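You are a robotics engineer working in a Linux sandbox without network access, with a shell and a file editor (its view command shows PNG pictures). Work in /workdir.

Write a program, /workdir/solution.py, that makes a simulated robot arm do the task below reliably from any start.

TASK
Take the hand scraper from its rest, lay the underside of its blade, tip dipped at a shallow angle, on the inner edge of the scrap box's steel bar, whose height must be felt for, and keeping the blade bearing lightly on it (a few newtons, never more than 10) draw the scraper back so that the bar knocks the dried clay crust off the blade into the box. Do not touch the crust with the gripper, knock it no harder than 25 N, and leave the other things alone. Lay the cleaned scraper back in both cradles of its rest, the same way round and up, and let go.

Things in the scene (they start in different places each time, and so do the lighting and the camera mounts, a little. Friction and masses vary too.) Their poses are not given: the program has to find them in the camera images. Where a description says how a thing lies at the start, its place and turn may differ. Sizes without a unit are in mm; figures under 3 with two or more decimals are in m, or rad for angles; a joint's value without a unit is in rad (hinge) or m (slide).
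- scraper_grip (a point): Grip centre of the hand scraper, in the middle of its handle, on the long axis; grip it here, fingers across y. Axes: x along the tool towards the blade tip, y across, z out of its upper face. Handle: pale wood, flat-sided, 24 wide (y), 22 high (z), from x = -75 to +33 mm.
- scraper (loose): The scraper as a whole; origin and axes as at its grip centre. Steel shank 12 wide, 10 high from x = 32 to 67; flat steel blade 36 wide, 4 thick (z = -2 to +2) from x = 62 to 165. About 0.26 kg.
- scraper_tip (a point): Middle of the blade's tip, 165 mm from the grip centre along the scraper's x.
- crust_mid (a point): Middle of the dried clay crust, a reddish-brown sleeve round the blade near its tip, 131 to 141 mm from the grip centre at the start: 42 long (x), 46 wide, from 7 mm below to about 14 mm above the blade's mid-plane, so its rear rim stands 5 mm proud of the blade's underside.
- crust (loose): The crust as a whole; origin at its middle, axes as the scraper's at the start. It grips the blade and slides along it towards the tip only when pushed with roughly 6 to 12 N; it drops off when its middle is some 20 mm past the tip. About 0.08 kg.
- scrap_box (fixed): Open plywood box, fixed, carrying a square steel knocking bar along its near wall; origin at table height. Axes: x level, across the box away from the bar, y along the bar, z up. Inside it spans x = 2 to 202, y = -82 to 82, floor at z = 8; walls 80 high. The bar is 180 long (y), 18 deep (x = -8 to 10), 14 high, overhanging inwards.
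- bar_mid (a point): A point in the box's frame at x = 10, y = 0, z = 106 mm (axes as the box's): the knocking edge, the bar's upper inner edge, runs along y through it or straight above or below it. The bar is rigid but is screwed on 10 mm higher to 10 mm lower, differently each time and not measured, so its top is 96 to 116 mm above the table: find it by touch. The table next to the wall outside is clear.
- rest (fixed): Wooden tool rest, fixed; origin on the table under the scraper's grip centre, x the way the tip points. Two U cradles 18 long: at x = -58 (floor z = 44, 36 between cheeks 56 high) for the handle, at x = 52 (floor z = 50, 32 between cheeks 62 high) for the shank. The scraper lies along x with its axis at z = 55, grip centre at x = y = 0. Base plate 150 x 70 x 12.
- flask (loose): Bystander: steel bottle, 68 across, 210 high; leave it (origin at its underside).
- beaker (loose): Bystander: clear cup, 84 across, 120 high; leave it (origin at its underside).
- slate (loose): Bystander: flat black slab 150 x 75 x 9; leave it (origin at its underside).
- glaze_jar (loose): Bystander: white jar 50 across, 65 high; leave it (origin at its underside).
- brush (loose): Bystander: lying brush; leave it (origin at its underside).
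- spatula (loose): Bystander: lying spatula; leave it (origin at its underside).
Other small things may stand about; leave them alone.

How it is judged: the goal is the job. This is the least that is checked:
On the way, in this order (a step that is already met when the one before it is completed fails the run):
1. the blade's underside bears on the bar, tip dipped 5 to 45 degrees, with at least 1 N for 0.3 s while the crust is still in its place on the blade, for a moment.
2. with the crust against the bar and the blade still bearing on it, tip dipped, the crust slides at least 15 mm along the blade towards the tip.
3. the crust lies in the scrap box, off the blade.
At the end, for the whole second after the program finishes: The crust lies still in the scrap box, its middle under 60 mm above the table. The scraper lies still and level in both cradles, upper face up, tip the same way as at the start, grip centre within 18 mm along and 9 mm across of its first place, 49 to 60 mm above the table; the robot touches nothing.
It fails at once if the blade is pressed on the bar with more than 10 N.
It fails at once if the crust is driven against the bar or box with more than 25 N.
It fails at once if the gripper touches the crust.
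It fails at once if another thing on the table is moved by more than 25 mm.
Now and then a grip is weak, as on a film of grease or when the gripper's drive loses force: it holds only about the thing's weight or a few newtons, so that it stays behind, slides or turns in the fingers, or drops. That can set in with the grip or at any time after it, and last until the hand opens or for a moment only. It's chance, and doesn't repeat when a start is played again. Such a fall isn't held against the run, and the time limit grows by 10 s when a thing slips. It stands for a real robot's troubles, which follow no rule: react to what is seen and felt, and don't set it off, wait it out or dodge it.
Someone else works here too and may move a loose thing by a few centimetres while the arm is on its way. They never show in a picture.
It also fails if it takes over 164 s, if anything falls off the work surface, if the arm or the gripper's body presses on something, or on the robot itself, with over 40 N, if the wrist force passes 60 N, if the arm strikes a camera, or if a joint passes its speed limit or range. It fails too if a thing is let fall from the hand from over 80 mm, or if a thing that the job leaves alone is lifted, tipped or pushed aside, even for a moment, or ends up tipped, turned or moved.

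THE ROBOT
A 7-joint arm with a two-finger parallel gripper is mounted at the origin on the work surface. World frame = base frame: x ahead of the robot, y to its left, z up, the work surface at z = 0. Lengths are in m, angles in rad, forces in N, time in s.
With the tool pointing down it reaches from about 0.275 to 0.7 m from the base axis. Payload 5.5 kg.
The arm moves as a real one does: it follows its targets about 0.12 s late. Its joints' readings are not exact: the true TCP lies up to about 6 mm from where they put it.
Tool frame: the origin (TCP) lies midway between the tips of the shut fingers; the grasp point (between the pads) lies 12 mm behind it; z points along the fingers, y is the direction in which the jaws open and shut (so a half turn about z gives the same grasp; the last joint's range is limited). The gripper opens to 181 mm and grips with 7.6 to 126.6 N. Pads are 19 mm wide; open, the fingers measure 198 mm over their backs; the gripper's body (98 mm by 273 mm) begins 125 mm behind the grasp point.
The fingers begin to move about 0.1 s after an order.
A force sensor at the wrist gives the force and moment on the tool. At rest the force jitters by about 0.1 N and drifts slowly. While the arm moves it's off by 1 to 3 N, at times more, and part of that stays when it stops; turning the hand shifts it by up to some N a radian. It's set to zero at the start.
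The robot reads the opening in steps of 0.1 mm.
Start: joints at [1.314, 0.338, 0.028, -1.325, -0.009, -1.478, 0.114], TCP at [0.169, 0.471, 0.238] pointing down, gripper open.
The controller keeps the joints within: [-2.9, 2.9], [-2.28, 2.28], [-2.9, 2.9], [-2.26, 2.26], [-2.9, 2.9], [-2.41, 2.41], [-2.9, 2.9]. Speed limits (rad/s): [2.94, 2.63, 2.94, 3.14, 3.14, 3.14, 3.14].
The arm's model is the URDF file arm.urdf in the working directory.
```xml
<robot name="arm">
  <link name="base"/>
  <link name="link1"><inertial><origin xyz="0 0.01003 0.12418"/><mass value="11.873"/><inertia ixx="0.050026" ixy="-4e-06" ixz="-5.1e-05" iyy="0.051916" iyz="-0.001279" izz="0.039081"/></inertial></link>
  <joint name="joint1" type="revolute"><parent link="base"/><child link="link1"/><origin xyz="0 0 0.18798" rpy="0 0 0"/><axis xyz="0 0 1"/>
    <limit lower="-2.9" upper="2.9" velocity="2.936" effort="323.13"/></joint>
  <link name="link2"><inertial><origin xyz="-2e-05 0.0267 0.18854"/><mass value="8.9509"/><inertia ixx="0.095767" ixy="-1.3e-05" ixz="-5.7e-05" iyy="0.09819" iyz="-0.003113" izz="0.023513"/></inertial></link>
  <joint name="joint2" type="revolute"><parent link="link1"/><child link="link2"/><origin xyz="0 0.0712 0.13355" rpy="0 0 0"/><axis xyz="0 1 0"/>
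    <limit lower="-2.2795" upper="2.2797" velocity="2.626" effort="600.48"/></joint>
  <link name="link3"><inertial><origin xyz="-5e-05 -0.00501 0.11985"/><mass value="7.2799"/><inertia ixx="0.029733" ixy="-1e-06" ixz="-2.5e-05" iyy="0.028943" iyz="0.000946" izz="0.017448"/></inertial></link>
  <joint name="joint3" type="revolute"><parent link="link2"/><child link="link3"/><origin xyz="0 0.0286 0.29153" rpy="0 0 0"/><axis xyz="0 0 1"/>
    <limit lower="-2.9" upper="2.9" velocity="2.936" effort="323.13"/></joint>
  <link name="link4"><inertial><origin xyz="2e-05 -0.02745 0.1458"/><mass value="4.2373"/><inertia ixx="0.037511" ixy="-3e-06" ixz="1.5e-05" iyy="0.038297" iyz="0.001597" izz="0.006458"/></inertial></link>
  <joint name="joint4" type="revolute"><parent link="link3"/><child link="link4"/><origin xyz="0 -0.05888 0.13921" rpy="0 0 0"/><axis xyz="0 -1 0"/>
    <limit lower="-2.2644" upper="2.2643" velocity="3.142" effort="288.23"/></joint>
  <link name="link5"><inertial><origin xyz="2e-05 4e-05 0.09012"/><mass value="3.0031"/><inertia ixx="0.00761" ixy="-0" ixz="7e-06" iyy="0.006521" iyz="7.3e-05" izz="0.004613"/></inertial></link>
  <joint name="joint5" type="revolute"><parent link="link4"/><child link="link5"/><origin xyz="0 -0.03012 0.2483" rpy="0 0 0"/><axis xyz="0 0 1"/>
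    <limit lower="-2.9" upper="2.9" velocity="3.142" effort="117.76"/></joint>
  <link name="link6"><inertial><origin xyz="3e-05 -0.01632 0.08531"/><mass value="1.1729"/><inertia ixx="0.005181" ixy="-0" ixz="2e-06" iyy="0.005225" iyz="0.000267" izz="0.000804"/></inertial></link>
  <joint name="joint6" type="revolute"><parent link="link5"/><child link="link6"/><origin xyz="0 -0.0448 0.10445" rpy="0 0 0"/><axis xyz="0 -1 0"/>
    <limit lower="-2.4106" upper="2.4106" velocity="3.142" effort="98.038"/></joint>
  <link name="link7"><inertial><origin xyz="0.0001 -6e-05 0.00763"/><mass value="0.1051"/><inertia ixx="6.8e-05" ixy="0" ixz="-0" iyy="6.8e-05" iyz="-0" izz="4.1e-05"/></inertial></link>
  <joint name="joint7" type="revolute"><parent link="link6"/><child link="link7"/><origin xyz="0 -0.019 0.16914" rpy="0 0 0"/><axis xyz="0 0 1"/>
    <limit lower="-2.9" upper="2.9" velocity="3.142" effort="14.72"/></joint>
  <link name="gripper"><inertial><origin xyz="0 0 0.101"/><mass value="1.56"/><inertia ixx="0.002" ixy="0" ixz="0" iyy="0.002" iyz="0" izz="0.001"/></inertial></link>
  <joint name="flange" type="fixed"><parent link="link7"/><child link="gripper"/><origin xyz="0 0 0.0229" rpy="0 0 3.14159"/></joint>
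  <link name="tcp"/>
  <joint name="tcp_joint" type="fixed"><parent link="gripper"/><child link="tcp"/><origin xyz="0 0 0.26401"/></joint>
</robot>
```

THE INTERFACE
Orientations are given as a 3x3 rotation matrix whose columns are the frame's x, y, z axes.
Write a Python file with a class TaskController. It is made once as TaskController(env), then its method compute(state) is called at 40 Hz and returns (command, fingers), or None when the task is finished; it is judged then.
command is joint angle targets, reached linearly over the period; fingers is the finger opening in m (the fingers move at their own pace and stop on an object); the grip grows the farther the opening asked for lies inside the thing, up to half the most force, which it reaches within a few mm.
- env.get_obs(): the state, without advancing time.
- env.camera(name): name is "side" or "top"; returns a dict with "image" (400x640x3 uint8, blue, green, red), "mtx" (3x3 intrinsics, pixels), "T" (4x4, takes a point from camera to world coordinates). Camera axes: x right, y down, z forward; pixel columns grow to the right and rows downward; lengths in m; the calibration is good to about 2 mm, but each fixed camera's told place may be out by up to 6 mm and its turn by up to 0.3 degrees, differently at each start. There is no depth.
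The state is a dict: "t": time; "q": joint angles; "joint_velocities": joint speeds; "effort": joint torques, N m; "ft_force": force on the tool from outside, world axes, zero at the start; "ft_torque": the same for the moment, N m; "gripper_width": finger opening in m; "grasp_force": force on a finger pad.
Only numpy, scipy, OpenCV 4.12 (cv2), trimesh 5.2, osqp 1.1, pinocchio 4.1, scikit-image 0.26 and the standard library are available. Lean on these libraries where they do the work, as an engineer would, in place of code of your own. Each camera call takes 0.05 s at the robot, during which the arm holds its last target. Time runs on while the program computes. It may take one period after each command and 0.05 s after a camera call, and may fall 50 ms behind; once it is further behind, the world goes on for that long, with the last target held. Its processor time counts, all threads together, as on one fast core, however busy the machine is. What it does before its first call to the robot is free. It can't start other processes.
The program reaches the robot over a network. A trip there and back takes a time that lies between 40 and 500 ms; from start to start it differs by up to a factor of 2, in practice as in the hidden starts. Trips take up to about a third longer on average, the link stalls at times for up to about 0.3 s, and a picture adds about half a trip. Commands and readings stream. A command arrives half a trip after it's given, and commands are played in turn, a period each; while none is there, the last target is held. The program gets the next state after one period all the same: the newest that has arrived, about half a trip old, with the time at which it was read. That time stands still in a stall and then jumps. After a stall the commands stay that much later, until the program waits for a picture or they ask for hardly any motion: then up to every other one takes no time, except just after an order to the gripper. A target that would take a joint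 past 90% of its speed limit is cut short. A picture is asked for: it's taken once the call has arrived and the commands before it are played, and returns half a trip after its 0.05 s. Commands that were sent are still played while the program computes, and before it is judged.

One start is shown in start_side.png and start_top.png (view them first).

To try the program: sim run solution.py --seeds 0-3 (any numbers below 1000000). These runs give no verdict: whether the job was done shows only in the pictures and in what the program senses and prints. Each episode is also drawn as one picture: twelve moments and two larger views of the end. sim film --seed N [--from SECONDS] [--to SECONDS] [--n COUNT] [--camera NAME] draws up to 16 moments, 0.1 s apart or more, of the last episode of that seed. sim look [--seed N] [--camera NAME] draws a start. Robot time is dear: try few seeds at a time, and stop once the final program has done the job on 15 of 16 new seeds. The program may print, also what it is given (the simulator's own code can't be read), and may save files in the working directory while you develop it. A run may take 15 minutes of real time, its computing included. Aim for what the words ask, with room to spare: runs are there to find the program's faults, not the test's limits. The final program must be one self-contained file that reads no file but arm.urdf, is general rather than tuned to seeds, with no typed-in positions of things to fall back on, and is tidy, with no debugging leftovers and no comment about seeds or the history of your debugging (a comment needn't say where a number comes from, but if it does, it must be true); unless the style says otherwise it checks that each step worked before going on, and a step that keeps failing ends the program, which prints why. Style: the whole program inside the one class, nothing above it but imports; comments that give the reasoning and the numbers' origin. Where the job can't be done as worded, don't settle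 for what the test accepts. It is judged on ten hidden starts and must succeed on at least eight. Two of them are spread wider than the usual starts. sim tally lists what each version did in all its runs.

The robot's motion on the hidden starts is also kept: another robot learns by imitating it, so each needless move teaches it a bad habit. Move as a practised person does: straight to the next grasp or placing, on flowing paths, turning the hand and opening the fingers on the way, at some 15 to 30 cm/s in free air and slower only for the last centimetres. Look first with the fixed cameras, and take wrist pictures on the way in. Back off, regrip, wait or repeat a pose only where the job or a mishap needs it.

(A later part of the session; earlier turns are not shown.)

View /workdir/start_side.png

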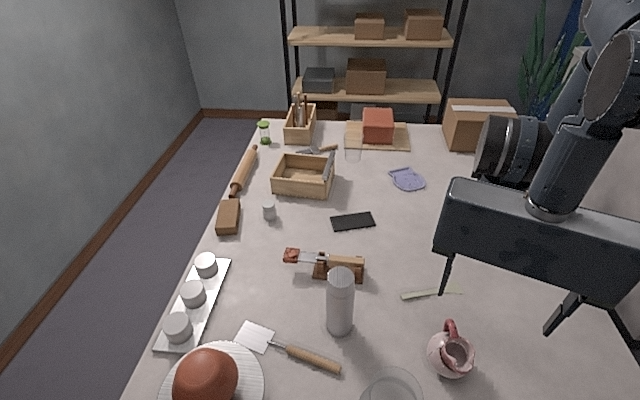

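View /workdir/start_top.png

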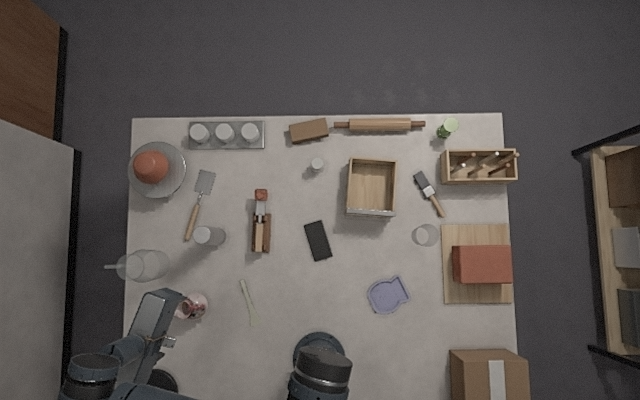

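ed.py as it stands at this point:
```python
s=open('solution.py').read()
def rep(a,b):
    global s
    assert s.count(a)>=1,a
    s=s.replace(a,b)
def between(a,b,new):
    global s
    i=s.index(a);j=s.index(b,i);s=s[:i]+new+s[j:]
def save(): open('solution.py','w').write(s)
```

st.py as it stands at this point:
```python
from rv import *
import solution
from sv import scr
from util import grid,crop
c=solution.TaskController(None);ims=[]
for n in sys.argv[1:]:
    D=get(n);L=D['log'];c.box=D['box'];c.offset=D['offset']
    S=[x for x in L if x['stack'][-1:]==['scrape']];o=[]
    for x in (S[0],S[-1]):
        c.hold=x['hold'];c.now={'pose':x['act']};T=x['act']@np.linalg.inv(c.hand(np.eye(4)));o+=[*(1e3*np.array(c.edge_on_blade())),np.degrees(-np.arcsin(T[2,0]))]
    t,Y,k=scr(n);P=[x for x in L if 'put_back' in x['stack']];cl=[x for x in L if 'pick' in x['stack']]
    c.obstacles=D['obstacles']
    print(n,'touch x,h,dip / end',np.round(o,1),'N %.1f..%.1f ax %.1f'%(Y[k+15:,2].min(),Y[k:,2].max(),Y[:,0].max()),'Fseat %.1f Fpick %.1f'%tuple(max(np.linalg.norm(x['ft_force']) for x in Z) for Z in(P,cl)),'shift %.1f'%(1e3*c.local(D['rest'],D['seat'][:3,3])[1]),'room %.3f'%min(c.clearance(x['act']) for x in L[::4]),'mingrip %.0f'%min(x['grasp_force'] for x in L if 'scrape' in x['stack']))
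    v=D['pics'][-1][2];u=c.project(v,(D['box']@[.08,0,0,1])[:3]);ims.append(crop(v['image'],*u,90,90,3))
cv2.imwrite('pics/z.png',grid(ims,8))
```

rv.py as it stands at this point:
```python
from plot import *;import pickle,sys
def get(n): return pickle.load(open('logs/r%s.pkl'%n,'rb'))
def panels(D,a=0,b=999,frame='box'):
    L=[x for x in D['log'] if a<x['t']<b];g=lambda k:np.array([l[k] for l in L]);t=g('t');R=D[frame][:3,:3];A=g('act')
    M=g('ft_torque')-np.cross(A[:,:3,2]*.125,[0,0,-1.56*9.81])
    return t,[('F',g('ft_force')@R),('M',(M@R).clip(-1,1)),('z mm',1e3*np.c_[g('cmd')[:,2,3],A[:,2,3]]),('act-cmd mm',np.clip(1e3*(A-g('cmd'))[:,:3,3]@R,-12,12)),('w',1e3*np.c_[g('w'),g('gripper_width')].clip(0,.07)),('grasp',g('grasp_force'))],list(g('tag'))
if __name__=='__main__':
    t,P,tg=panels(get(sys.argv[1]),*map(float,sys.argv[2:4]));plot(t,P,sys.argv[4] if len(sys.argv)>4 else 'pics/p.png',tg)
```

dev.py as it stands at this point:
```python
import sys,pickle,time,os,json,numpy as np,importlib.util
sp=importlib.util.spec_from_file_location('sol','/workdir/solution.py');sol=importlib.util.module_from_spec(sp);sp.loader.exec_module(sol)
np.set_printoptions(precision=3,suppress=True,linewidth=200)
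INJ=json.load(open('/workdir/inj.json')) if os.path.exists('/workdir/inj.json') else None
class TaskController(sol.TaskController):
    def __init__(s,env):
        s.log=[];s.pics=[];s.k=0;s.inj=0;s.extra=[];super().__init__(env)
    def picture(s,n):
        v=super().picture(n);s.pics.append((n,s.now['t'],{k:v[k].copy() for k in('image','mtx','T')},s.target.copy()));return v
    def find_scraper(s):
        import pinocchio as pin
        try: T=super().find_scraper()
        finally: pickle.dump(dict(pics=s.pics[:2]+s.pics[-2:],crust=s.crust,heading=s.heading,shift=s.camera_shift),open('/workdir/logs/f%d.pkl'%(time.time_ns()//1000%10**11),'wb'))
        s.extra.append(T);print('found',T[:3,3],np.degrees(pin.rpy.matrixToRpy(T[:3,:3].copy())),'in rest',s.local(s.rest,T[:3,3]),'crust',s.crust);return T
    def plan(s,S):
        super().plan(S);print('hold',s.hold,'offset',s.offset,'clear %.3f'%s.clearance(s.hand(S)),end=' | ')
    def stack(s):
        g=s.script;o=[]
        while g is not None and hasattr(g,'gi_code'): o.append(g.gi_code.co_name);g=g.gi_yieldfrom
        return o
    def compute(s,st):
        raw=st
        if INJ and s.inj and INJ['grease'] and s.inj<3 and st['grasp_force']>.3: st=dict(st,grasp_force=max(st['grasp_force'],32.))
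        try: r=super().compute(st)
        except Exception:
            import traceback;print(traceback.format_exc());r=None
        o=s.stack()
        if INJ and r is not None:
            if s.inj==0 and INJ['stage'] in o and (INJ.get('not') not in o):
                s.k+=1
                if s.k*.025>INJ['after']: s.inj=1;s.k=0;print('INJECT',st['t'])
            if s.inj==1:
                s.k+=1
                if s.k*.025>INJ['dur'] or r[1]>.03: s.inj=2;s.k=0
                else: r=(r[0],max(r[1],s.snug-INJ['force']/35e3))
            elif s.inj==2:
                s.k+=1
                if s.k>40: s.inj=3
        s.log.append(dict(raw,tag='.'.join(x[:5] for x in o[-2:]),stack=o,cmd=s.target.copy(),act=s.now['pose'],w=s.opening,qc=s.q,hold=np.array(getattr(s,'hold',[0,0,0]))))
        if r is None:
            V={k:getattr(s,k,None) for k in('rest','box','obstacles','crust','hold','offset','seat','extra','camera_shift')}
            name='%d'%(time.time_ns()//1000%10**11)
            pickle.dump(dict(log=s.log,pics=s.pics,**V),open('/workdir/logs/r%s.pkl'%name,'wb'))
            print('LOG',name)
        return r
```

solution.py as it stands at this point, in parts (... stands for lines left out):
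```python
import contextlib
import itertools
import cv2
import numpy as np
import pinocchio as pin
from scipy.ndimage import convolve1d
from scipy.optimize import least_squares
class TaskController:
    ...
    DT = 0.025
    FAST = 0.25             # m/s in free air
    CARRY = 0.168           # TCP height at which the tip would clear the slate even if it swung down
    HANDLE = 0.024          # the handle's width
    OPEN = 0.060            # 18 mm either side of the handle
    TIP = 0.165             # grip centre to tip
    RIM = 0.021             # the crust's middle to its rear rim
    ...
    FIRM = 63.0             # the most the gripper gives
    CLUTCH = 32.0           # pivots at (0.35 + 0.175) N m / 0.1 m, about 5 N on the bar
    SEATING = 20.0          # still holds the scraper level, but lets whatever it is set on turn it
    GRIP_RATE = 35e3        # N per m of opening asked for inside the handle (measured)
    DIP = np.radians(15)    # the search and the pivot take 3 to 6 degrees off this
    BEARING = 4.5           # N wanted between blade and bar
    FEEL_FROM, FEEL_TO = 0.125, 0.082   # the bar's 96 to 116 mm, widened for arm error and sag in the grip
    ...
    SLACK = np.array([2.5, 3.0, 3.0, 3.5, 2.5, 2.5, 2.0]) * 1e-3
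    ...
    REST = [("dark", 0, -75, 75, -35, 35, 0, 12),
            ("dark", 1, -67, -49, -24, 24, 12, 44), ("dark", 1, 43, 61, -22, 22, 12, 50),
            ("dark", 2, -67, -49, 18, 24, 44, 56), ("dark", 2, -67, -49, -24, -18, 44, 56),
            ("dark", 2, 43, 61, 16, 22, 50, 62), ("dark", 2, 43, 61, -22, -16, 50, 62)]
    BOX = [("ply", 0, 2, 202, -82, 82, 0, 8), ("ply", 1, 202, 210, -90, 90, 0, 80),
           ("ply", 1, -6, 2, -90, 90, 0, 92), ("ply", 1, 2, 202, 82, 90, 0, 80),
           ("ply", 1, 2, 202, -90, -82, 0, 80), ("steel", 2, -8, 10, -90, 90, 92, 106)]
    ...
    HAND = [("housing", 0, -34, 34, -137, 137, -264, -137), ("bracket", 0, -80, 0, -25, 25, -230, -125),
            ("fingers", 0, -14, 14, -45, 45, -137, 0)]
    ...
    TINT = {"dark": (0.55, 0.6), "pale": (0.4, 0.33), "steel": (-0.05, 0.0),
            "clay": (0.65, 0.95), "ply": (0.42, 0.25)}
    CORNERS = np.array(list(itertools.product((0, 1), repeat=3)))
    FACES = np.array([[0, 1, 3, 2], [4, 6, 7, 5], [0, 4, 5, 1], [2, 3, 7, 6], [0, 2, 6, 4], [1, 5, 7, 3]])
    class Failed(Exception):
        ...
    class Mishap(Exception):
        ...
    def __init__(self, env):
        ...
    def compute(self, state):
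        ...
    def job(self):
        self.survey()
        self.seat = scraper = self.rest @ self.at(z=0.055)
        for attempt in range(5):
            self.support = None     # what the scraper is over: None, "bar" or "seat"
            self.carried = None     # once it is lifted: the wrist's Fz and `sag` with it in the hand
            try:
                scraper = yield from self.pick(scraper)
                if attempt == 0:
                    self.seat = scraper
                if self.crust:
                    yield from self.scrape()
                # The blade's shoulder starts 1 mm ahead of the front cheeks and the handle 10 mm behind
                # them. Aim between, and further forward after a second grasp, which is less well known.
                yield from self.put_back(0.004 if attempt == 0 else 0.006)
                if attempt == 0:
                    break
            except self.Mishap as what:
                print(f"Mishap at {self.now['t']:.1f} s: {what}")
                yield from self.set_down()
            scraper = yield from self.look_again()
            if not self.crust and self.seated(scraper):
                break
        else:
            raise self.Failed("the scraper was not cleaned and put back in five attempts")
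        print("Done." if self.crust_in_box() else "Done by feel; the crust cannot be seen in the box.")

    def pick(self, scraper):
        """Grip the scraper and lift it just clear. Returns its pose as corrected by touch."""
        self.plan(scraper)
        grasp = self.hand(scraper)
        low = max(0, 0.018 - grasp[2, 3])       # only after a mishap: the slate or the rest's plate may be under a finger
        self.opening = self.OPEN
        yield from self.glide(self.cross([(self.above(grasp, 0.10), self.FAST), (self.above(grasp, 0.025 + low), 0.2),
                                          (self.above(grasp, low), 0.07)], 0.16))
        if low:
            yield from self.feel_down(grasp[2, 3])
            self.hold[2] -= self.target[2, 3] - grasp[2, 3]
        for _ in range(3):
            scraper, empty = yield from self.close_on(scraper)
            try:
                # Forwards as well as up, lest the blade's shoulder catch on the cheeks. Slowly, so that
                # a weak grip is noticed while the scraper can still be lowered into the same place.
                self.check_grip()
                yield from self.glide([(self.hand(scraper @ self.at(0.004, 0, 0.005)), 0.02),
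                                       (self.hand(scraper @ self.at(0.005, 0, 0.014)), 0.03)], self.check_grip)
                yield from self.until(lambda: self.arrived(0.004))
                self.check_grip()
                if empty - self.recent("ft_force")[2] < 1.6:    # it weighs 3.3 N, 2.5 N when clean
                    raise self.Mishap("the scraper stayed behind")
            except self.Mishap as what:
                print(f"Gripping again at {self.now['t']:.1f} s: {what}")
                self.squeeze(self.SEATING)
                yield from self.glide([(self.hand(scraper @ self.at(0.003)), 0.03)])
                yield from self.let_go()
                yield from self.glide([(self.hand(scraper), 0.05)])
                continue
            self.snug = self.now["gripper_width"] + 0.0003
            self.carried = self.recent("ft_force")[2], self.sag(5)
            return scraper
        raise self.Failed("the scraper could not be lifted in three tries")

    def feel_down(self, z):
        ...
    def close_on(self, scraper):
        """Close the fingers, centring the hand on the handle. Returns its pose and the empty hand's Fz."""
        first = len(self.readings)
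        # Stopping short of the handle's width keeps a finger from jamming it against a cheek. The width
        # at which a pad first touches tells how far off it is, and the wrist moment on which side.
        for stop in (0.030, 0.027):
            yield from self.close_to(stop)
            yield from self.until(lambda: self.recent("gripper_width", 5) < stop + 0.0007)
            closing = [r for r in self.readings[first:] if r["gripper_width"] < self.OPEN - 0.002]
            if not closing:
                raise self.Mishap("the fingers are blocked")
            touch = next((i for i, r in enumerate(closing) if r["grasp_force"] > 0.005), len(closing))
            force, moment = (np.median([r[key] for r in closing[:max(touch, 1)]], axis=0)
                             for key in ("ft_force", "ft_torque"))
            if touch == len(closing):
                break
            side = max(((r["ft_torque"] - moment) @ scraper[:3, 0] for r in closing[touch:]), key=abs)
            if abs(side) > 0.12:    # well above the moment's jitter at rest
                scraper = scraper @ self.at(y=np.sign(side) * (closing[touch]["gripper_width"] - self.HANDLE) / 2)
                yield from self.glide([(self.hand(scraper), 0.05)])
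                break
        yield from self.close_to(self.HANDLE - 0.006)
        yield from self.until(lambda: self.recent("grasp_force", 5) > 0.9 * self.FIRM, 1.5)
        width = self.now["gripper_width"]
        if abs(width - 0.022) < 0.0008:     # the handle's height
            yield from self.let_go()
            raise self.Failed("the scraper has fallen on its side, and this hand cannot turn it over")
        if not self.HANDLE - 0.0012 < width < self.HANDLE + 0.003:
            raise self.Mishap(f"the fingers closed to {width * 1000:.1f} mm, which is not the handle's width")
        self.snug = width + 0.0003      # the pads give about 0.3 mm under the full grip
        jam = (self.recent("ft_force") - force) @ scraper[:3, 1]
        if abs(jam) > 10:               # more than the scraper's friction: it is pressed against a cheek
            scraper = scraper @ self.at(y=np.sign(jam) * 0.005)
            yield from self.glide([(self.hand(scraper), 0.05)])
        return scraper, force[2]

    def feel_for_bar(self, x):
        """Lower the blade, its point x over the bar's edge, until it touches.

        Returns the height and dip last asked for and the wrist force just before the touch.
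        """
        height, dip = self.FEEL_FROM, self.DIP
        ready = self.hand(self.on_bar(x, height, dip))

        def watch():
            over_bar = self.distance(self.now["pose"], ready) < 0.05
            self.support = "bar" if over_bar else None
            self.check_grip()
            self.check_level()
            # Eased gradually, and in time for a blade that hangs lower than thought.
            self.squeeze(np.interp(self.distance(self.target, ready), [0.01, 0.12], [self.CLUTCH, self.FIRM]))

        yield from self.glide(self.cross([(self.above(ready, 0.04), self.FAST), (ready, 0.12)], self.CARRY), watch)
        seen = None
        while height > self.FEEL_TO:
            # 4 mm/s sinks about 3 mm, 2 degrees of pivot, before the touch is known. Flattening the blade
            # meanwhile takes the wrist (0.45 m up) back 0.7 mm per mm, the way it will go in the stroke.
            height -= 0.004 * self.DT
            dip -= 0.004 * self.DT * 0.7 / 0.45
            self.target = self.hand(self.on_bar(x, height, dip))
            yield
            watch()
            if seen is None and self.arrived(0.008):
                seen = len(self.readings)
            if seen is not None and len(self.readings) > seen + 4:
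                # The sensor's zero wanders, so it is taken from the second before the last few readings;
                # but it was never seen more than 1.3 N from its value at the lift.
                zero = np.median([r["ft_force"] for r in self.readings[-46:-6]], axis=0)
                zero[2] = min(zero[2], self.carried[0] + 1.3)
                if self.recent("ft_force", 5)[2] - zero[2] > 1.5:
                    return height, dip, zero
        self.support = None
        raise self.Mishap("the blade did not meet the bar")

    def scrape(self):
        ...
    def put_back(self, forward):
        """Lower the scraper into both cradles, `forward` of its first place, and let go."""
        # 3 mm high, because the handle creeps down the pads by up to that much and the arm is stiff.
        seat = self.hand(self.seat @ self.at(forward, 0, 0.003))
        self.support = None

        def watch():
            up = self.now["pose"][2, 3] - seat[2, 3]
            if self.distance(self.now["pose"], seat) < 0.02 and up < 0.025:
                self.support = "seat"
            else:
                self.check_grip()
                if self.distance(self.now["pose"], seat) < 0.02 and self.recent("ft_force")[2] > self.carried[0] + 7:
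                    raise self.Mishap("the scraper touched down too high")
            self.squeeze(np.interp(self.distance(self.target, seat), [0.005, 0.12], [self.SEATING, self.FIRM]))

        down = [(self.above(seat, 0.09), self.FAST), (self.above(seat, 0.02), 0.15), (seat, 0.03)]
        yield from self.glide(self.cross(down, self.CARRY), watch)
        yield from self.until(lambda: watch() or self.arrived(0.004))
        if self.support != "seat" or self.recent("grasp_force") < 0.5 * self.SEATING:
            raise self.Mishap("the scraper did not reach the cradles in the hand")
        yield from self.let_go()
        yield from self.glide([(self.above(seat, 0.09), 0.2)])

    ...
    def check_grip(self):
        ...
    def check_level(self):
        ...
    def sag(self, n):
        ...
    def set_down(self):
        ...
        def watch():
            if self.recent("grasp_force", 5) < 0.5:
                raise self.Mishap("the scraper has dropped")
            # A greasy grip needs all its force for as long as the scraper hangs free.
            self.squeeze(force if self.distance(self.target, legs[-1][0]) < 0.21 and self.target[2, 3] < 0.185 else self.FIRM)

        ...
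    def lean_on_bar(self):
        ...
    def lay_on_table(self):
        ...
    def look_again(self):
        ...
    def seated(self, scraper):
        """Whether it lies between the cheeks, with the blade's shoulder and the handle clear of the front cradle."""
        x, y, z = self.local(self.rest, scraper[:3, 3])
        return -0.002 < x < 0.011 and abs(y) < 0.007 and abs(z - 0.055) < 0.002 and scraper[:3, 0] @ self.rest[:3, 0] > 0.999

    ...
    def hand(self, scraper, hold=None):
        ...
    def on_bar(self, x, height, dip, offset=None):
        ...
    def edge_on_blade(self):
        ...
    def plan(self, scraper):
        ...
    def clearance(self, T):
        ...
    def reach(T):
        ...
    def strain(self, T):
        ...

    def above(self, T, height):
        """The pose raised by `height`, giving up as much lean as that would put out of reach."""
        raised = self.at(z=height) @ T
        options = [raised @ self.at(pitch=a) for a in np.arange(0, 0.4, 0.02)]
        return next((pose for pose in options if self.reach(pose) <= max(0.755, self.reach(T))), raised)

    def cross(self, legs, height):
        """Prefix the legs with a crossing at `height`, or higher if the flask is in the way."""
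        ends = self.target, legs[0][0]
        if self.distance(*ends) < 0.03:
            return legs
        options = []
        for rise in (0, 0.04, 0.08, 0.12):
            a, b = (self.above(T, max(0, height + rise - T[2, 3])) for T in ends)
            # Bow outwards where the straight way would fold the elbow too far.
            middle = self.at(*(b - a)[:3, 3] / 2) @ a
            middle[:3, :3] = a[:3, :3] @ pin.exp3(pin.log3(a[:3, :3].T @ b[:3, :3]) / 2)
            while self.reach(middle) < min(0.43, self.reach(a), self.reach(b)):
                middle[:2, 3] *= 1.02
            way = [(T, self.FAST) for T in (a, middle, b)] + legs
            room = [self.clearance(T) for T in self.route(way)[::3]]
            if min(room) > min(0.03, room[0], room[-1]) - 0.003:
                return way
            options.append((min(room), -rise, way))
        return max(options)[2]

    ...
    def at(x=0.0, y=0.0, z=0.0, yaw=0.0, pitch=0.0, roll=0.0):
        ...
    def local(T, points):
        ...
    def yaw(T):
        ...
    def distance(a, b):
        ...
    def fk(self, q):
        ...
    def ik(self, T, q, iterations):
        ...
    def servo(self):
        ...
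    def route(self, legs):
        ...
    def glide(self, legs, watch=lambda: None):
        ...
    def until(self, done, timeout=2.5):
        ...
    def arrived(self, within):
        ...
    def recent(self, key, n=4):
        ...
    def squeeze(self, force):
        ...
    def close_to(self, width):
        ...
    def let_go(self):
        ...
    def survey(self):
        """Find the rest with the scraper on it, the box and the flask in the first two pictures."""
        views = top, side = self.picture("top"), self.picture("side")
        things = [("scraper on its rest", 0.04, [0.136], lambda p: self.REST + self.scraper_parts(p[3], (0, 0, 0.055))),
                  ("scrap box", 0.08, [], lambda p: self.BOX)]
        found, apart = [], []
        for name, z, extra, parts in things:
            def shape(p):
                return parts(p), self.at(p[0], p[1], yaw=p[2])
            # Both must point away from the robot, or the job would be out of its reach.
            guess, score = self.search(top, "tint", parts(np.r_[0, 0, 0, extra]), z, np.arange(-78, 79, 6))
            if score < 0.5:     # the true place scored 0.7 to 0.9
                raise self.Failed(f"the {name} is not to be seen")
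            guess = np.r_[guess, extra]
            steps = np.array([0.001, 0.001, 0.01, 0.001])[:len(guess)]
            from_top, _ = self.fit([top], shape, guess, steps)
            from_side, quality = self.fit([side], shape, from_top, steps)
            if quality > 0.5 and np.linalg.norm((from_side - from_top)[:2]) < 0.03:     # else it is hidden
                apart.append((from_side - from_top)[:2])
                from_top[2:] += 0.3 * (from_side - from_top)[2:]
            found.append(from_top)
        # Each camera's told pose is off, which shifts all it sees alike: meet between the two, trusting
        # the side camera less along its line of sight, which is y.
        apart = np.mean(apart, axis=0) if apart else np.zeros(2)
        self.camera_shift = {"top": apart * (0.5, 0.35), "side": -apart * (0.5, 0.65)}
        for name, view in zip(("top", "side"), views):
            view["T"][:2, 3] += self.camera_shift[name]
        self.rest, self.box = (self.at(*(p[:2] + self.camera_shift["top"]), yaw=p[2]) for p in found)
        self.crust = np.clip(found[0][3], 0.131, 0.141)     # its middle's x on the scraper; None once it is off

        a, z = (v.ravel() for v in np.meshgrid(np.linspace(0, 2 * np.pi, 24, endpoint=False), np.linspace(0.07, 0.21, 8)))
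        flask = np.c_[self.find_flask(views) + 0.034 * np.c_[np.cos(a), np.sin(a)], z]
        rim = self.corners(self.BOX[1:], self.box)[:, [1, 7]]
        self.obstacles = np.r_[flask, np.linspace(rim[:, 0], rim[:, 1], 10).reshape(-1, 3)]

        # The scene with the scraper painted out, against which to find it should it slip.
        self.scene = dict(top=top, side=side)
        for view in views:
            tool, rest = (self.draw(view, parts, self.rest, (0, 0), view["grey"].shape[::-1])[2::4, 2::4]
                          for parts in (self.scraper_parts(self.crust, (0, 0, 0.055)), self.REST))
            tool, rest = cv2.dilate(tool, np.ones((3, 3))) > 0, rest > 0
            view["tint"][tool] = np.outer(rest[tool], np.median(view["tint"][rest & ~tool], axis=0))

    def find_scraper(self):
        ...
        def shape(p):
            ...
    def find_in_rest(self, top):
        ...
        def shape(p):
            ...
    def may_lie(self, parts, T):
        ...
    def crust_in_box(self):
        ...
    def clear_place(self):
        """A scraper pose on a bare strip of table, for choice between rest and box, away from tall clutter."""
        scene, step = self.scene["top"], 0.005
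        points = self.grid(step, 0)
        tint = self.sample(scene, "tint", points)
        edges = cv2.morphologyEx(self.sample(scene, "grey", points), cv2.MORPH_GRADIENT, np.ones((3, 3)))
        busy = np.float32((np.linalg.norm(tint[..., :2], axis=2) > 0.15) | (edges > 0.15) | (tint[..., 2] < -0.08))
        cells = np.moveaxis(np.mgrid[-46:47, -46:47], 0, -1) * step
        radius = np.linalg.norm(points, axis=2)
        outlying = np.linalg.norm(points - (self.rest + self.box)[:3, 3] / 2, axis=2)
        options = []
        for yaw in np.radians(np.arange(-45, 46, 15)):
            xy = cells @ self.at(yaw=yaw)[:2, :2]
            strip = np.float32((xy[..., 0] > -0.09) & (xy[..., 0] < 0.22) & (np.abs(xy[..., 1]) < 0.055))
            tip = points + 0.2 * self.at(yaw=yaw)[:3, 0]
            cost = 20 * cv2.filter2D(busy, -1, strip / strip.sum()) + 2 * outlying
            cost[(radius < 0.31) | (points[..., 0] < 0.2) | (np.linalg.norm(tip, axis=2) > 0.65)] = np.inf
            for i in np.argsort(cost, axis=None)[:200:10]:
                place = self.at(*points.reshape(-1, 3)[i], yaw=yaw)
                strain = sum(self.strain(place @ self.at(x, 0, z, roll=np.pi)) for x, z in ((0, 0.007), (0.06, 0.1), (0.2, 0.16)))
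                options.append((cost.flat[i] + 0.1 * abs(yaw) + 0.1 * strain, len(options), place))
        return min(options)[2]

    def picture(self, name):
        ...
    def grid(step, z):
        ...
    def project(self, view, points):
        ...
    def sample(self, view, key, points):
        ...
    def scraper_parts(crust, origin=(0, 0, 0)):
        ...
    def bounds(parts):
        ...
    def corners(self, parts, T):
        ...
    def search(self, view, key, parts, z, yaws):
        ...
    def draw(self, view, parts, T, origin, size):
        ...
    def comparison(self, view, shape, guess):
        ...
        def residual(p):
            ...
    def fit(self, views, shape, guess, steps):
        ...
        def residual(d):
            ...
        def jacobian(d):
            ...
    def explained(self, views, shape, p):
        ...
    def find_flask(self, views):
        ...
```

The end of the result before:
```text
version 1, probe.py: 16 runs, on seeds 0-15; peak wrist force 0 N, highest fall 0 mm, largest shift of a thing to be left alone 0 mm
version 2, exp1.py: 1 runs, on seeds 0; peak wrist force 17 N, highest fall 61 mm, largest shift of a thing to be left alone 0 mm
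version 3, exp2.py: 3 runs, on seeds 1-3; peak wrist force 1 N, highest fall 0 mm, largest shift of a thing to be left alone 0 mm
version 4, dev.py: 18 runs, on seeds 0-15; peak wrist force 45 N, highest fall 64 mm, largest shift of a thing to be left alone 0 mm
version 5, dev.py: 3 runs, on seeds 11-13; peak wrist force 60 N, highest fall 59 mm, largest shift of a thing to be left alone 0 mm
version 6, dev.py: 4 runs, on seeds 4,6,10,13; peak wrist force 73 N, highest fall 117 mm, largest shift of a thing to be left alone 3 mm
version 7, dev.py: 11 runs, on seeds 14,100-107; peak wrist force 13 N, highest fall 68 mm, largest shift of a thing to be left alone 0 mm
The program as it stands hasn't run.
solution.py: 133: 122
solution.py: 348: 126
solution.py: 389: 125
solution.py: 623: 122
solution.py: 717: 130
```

```bash
cd /workdir && cat > e1.py <<'EOF'
from ed import *
rep('''                yield from self.put_back(0.004 if attempt == 0 else 0.006)
                if attempt == 0:
                    break
''','''                felt_right = yield from self.put_back(0.004 if attempt == 0 else 0.006)
                if felt_right and attempt == 0:     # in any other case, look before believing it
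                    break
''')
rep('''        """Lower the scraper into both cradles, `forward` of its first place, and let go."""
''','''        """Lower the scraper into both cradles, `forward` of its first place, and let go.

        Returns whether the load that left the hand was that of a scraper held as it was taken.
        """
''')
rep('''        yield from self.let_go()
        yield from self.glide([(self.above(seat, 0.09), 0.2)])
''','''        aloft = [r for r in self.readings[first:] if 0.004 < r["pose"][2, 3] - seat[2, 3] < 0.02]
        yield from self.let_go()
        first = len(self.readings) - 1
        yield from self.glide([(self.above(seat, 0.09), 0.2)])
        if not aloft:
            return False
        force, moment = (np.median([r[key] for r in self.readings[first:first + 6]], axis=0)
                         - np.median([r[key] for r in aloft], axis=0) for key in ("ft_force", "ft_torque"))
        # Clean, it weighs 2.55 N, 27 mm ahead of a grip centre that is 0.265 m from the sensor. Placings
        # that went well were within 0.7 N and 0.035 N m of that.
        expected = 2.55 * (0.027 - self.hold[0] - 0.265 * np.sin(self.hold[1]))
        return abs(force[2] - 2.55) < 1.2 and abs(moment @ seat[:3, 1] - expected) < 0.055
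''')
rep('''        self.support = None

        def watch():
            up =''','''        self.support = None
        first = len(self.readings)

        def watch():
            up =''')
rep('''        low = max(0, 0.018 - grasp[2, 3])       # only after a mishap: the slate or the rest's plate may be under a finger
''','''        low = max(0, 0.018 - grasp[2, 3])       # after a mishap, the slate or the rest's plate may be under a finger
''')
rep('''            self.squeeze(force if self.distance(self.target, legs[-1][0]) < 0.21 and self.target[2, 3] < 0.185 else self.FIRM)
''','''            landing = self.distance(self.target, legs[-1][0]) < 0.21 and self.target[2, 3] < 0.185
            self.squeeze(force if landing else self.FIRM)
''')
rep('''        return -0.002 < x < 0.011 and abs(y) < 0.007 and abs(z - 0.055) < 0.002 and scraper[:3, 0] @ self.rest[:3, 0] > 0.999
''','''        aligned = scraper[:3, 0] @ self.rest[:3, 0] > 0.999
        return aligned and -0.002 < x < 0.011 and abs(y) < 0.007 and abs(z - 0.055) < 0.002
''')
rep('''        a, z = (v.ravel() for v in np.meshgrid(np.linspace(0, 2 * np.pi, 24, endpoint=False), np.linspace(0.07, 0.21, 8)))
''','''        # What the gripper could strike, as points: the flask's upper part and the box's rim.
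        a, z = (v.ravel() for v in np.meshgrid(np.radians(np.arange(0, 360, 15)), np.linspace(0.07, 0.21, 8)))
''')
rep('''                strain = sum(self.strain(place @ self.at(x, 0, z, roll=np.pi)) for x, z in ((0, 0.007), (0.06, 0.1), (0.2, 0.16)))
''','''                strain = sum(self.strain(place @ self.at(x, 0, z, roll=np.pi))
                             for x, z in ((0, 0.007), (0.06, 0.1), (0.2, 0.16)))     # along `lay_on_table`'s arc
''')
save()
EOF
python e1.py; cp solution.py v5.py
python - <<'EOF'
s=open('/workdir/dev.py').read()
s=s.replace("    def stack(s):","    def put_back(s,f):\n        r=yield from super().put_back(f);print('felt',r,end=' | ');return r\n    def stack(s):")
open('/workdir/dev.py','w').write(s)
EOF
sim run dev.py --seeds 1,5,9,3 2>&1| tee out.txt | grep -v drawn
```

```text
seed 1: ran (34.64 s, 0.68 s of it while the program computed)
  peaks (forces smoothed over 0.04 s; joint_speed as a share of its limit): {'wrist_N': 9.83, 'joint_speed': 0.21}
  printed:
    hold [0.008 0.209 0.021] offset 0.045 clear 0.024 | felt True | Done.
    LOG 20065647946
seed 5: ran (29.78 s, 0.7 s of it while the program computed)
  peaks (forces smoothed over 0.04 s; joint_speed as a share of its limit): {'wrist_N': 9.57, 'joint_speed': 0.3}
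  printed:
    hold [0.017 0.209 0.021] offset 0.045 clear 0.016 | felt True | Done.
    LOG 20060439865
seed 9: ran (34.6 s, 0.77 s of it while the program computed)
  peaks (forces smoothed over 0.04 s; joint_speed as a share of its limit): {'wrist_N': 9.16, 'joint_speed': 0.3}
  printed:
    hold [0.017 0.367 0.021] offset 0 clear 0.017 | felt True | Done.
    LOG 20063546419
seed 3: ran (33.66 s, 0.73 s of it while the program computed)
  peaks (forces smoothed over 0.04 s; joint_speed as a share of its limit): {'wrist_N': 12.12, 'joint_speed': 0.2}
  printed:
    hold [0.    0.209 0.021] offset 0 clear 0.023 | felt True | Done.
    LOG 20063713607
4 run
```

```bash
cd /workdir && N=$(grep -o 'LOG [0-9]*' out.txt | cut -c5-); python st.py $N; grep drawn out.txt; . ./inj.sh; inj 6 feel_for_bar x 4.5 1.5 4 0; inj 10 put_back x 1.0 99 2 0
```

```text
20065647946 touch x,h,dip / end [ 93.7  99.   11.2 160.9  97.    9.2] N 3.5..5.0 ax 9.6 Fseat 5.1 Fpick 5.0 shift -4.5 room 0.023 mingrip 33
20060439865 touch x,h,dip / end [101.  119.   12.4 158.5 116.4   9.7] N 2.0..4.4 ax 9.5 Fseat 6.6 Fpick 4.9 shift 0.0 room 0.015 mingrip 24
20063546419 touch x,h,dip / end [102.2 105.7  11.3 160.9 102.8   9.1] N 3.3..4.8 ax 8.9 Fseat 5.9 Fpick 5.1 shift 0.0 room 0.015 mingrip 33
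20063713607 touch x,h,dip / end [101.2 105.9  11.4 158.4 102.7   9.6] N 3.9..5.2 ax 11.7 Fseat 5.7 Fpick 5.8 shift 7.0 room 0.017 mingrip 37
seed 1 drawn, picture: /workdir/pics/film_60_1.png
seed 3 drawn, picture: /workdir/pics/film_60_3.png
seed 5 drawn, picture: /workdir/pics/film_60_5.png
seed 9 drawn, picture: /workdir/pics/film_60_9.png
seed 6: ran (31.66 s, 0.99 s of it while the program computed)
  peaks (forces smoothed over 0.04 s; joint_speed as a share of its limit): {'wrist_N': 12.89, 'joint_speed': 0.22}
  printed:
    hold [0.    0.    0.021] offset 0 clear 0.160 | INJECT 15.3333
    felt True | Done.
    LOG 20115802441
seed 6 drawn, picture: /workdir/pics/film_61_6.png
1 run
seed 10: ran (64.59 s, 2.74 s of it while the program computed)
  peaks (forces smoothed over 0.04 s; joint_speed as a share of its limit): {'wrist_N': 27.21, 'joint_speed': 0.25}
  printed:
    hold [0.    0.    0.021] offset 0 clear 0.100 | INJECT 22.35
    Mishap at 23.3 s: the grip has lost its force
    found [0.442 0.144 0.013] [ 0.     3.724 45.025] in rest [0.009 0.277 0.013] crust None
    hold [0.    0.    0.006] offset 0 clear 0.038 | felt True | found [ 0.485 -0.13   0.055] [ 0.    -0.     9.942] in rest [ 0.004 -0.001  0.055] crust None
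    Done.
    LOG 20196924538
seed 10 drawn, picture: /workdir/pics/film_62_10.png
1 run
```

View /workdir/pics/film_62_10.png

```bash
cd /workdir && python rv.py 20115802441 15 19; python st.py 20115802441
```

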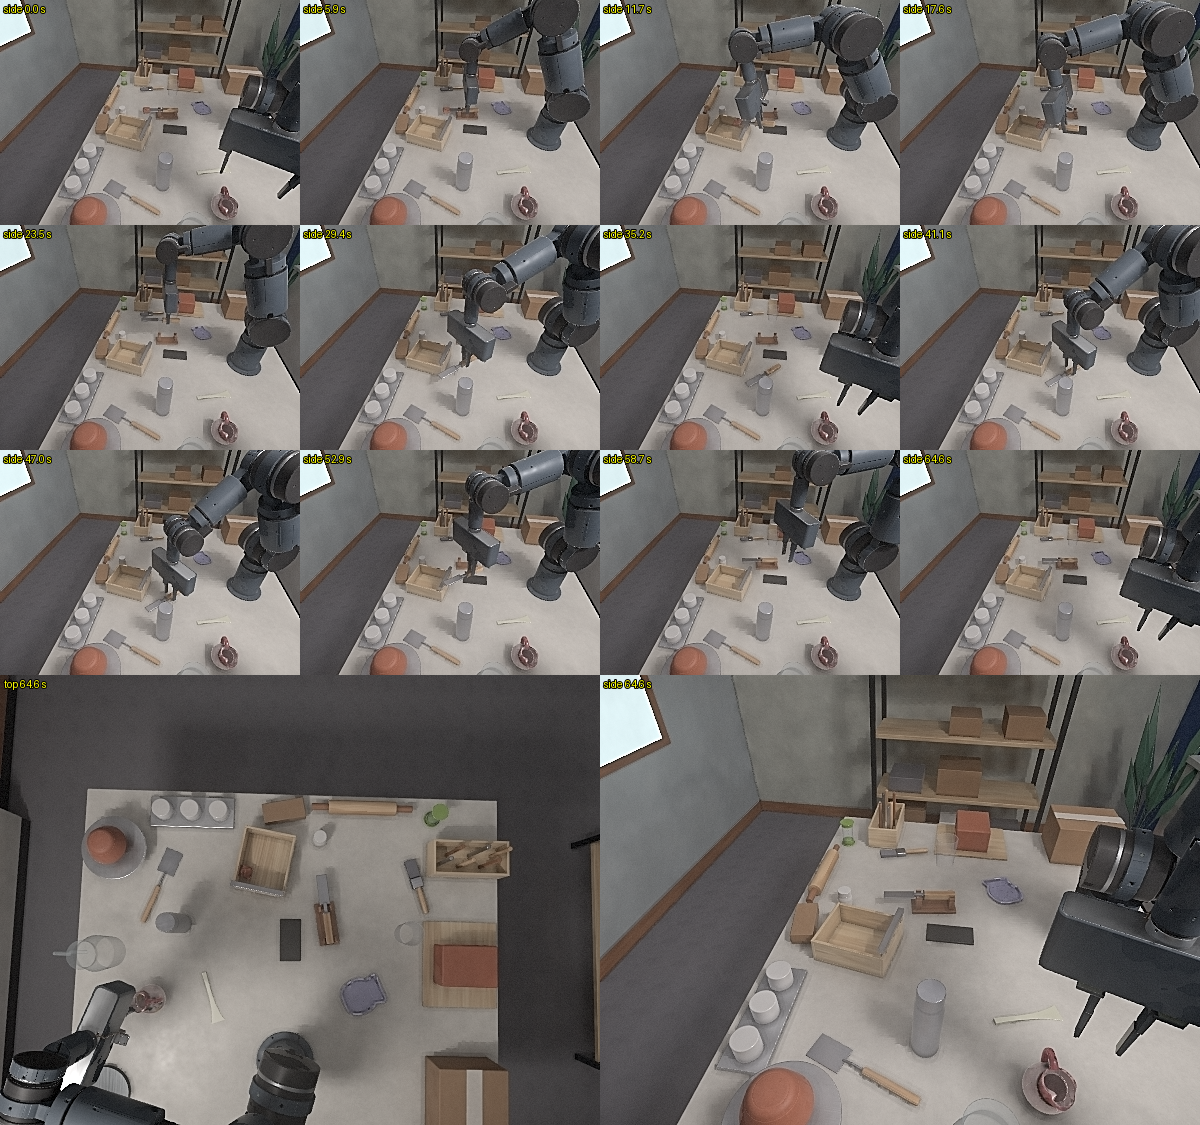

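```text
20115802441 touch x,h,dip / end [100.7 121.5  12.5 164.4 118.1   9.8] N 1.7..4.8 ax 12.8 Fseat 5.7 Fpick 4.8 shift 5.1 room 0.038 mingrip 11
```

```bash
cd /workdir && . ./inj.sh; inj 6 feel_for_bar x 4.5 1.5 1 0; inj 13 scrape feel_for_bar 2.5 99 3 1;  inj 12 feel_for_bar x 1.0 99 4 0
```

```text
seed 6: ran (64.95 s, 2.53 s of it while the program computed)
  peaks (forces smoothed over 0.04 s; joint_speed as a share of its limit): {'wrist_N': 11.7, 'joint_speed': 0.33}
  printed:
    hold [0.    0.    0.021] offset 0 clear 0.160 | INJECT 15.0917
    Mishap at 16.0 s: the grip has lost its force
    found [0.358 0.237 0.05 ] [  0.    -36.338  -2.807] in rest [-0.176  0.351  0.05 ] crust 0.14097135414291873
    hold [0.    0.471 0.021] offset -0.045 clear 0.047 | felt True | found [ 0.51  -0.128  0.055] [ 0.     0.    -4.384] in rest [ 0.003 -0.001  0.055] crust None
    Done.
    LOG 20293689477
seed 6 drawn, picture: /workdir/pics/film_63_6.png
1 run
seed 13: ran (65.88 s, 1.82 s of it while the program computed)
  peaks (forces smoothed over 0.04 s; joint_speed as a share of its limit): {'wrist_N': 10.8, 'joint_speed': 0.52}
  printed:
    hold [0.    0.    0.021] offset 0 clear 0.118 | INJECT 17.2417
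    Mishap at 20.4 s: the grip does not hold the blade down
    found [ 0.437 -0.251  0.048] [  0.    -32.627  -7.215] in rest [-0.002 -0.43   0.048] crust 0.15215486438121179
    hold [0.    0.262 0.021] offset 0.025 clear 0.098 | felt True | found [0.549 0.163 0.055] [  0.     0.   -14.08] in rest [ 0.007 -0.002  0.055] crust None
    Done by feel; the crust cannot be seen in the box.
    LOG 20367540124
seed 13 drawn, picture: /workdir/pics/film_64_13.png
1 run
seed 12: stopped at 11.15 s: the force at the wrist passed 60 N (11.15 s, 0.73 s of it while the program computed)
  peaks (forces smoothed over 0.04 s; joint_speed as a share of its limit): {'wrist_N': 62.87, 'joint_speed': 0.2}
  printed:
    hold [0.    0.    0.021] offset 0 clear 0.095 | INJECT 9.5167
seed 12 drawn, picture: /workdir/pics/film_65_12.png
1 run
```

```bash
cd /workdir && sim film --seed 12 --from 9.3 --to 11.15 --n 16 --camera side
```

```text
picture: /workdir/pics/part_6_12.png
```

View /workdir/pics/part_6_12.png

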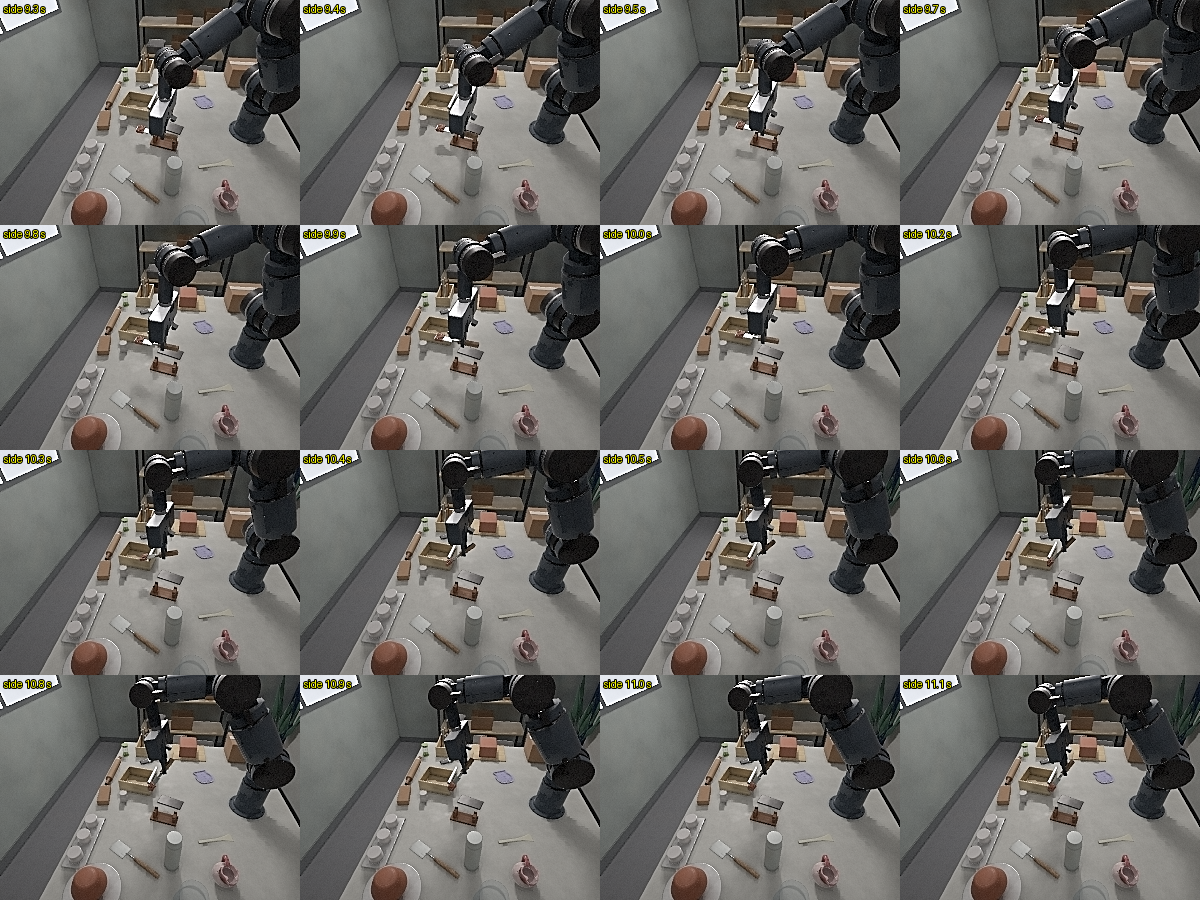

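```bash
cd /workdir && sim film --seed 12 --from 10.3 --to 11.15 --n 4 --camera top; sim film --help | head -20
```

```text
picture: /workdir/pics/part_7_12.png
usage: sim film [-h] [--seed SEED] [--from START] [--to STOP] [--n N]
                [--camera CAMERA]

options:
  -h, --help       show this help message and exit
  --seed SEED
  --from START
  --to STOP
  --n N
  --camera CAMERA
```

View /workdir/pics/part_7_12.png

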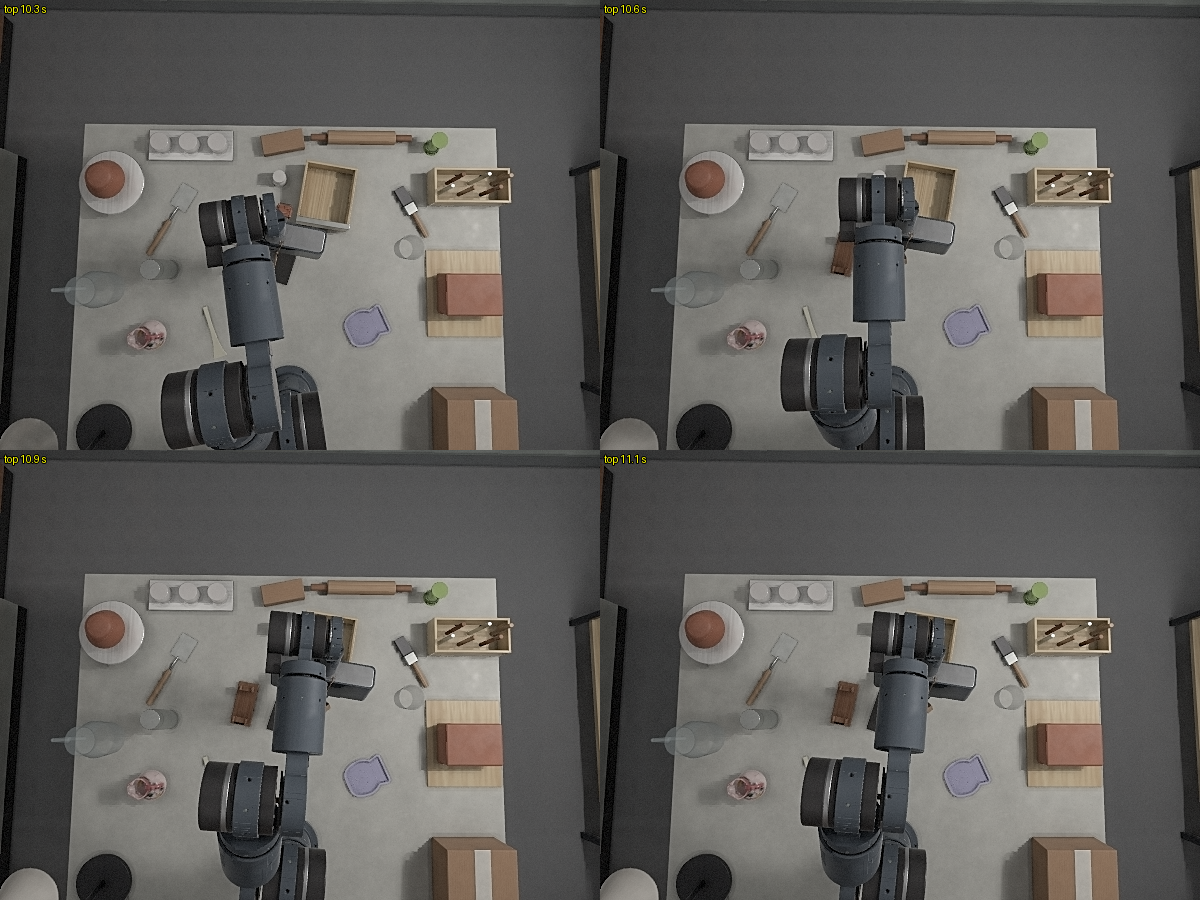

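```bash
cd /workdir && ls inj.json 2>/dev/null; cat > e2.py <<'EOF'
from ed import *
rep('''        yield from self.glide(self.cross([(self.above(ready, 0.04), self.FAST), (ready, 0.12)], self.CARRY), watch)
''','''        legs = [(self.above(ready, 0.04), self.FAST), (ready, 0.12)]
        yield from self.glide(self.cross(self.round_corner(legs), self.CARRY), watch)
''')
rep('''    def cross(self, legs, height):
''','''    def round_corner(self, legs):
        """Prefix the legs with a pass by the box's near corner, if the straight way would be too close.

        A scraper that swings down in a weak grip would catch on it sooner than the arm can be stopped.
        It comes to hang at 50 degrees or more, and so misses the box if the hand is 0.125 m short of it.
        """
        a, b = (self.local(self.box, T[:3, 3]) for T in (self.target, legs[0][0]))
        y = np.sign(a[1]) * 0.10
        if abs(a[1]) < 0.15 or a[0] + (b[0] - a[0]) * (y - a[1]) / (b[1] - a[1]) < -0.125:
            return legs
        corner = self.at(*self.box[:3, :3] @ (-0.125 - b[0], y - b[1], 0)) @ legs[0][0]
        return [(corner, self.FAST)] + legs if self.strain(corner) < 1 else legs

    def cross(self, legs, height):
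''')
save()
EOF
python e2.py; . ./inj.sh; inj 12 feel_for_bar x 1.0 99 4 0; inj 14 pick close_on 3.0 99 2 0
```

```text
seed 12: ran (64.86 s, 2.77 s of it while the program computed)
  peaks (forces smoothed over 0.04 s; joint_speed as a share of its limit): {'wrist_N': 28.98, 'joint_speed': 0.31}
  printed:
    hold [0.    0.    0.021] offset 0 clear 0.095 | INJECT 9.6
    Mishap at 11.2 s: the scraper has swung down in the fingers
    found [ 0.381 -0.096  0.013] [  0.      2.005 -46.708] in rest [-0.054 -0.274  0.013] crust 0.1382538873992331
    hold [0.    0.    0.006] offset 0 clear 0.100 | felt True | found [0.495 0.159 0.055] [  0.      0.    -10.986] in rest [ 0.009 -0.002  0.055] crust None
    Done.
    LOG 20701566974
seed 12 drawn, picture: /workdir/pics/film_66_12.png
1 run
seed 14: ran (31.62 s, 0.73 s of it while the program computed)
  peaks (forces smoothed over 0.04 s; joint_speed as a share of its limit): {'wrist_N': 11.56, 'joint_speed': 0.22}
  printed:
    hold [0.    0.    0.021] offset 0 clear 0.119 | INJECT 5.1833
    felt True | Done.
    LOG 20746288524
seed 14 drawn, picture: /workdir/pics/film_67_14.png
1 run
```

```bash
cd /workdir && sed -i "s/if s.inj==0 and INJ\['stage'\] in o/if s.inj==0 and hasattr(s,'snug') and INJ['stage'] in o/" dev.py; . ./inj.sh; inj 14 pick close_on 0.0 99 1 0; inj 15 pick close_on 0.0 99 2 1; inj 8 put_back x 1.0 99 1 1
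```

```text
seed 14: ran (37.55 s, 0.62 s of it while the program computed)
  peaks (forces smoothed over 0.04 s; joint_speed as a share of its limit): {'wrist_N': 11.7, 'joint_speed': 0.22}
  printed:
    hold [0.    0.    0.021] offset 0 clear 0.119 | INJECT 7.5917
    Gripping again at 8.7 s: the grip has lost its force
    felt True | Done.
    LOG 20799107900
seed 14 drawn, picture: /workdir/pics/film_68_14.png
1 run
seed 15: ran (53.7 s, 2.35 s of it while the program computed)
  peaks (forces smoothed over 0.04 s; joint_speed as a share of its limit): {'wrist_N': 9.74, 'joint_speed': 0.23}
  printed:
    hold [0.    0.    0.021] offset 0 clear 0.091 | INJECT 8.8083
    Mishap at 11.2 s: the scraper has swung down in the fingers
    found [ 0.502 -0.134  0.055] [ 0.     0.    -3.742] in rest [ 0.003 -0.001  0.055] crust 0.1314863948037308
    hold [0.    0.    0.021] offset 0 clear 0.092 | felt True | found [ 0.505 -0.134  0.055] [ 0.     0.    -3.742] in rest [ 0.006 -0.001  0.055] crust None
    Done.
    LOG 20861016588
seed 15 drawn, picture: /workdir/pics/film_69_15.png
1 run
seed 8: ran (58.45 s, 2.67 s of it while the program computed)
  peaks (forces smoothed over 0.04 s; joint_speed as a share of its limit): {'wrist_N': 42.51, 'joint_speed': 0.26}
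  printed:
    hold [0.    0.    0.021] offset -0.025 clear 0.275 | INJECT 21.7667
    Mishap at 22.9 s: the grip has lost its force
    found [0.425 0.097 0.013] [  0.      3.724 -26.194] in rest [-0.045  0.328  0.013] crust None
    hold [0.    0.    0.006] offset 0 clear 0.042 | felt True | found [ 0.453 -0.233  0.055] [ 0.     0.    -3.251] in rest [ 0.001 -0.001  0.055] crust None
    Done.
    LOG 20930753327
seed 8 drawn, picture: /workdir/pics/film_70_8.png
1 run
```

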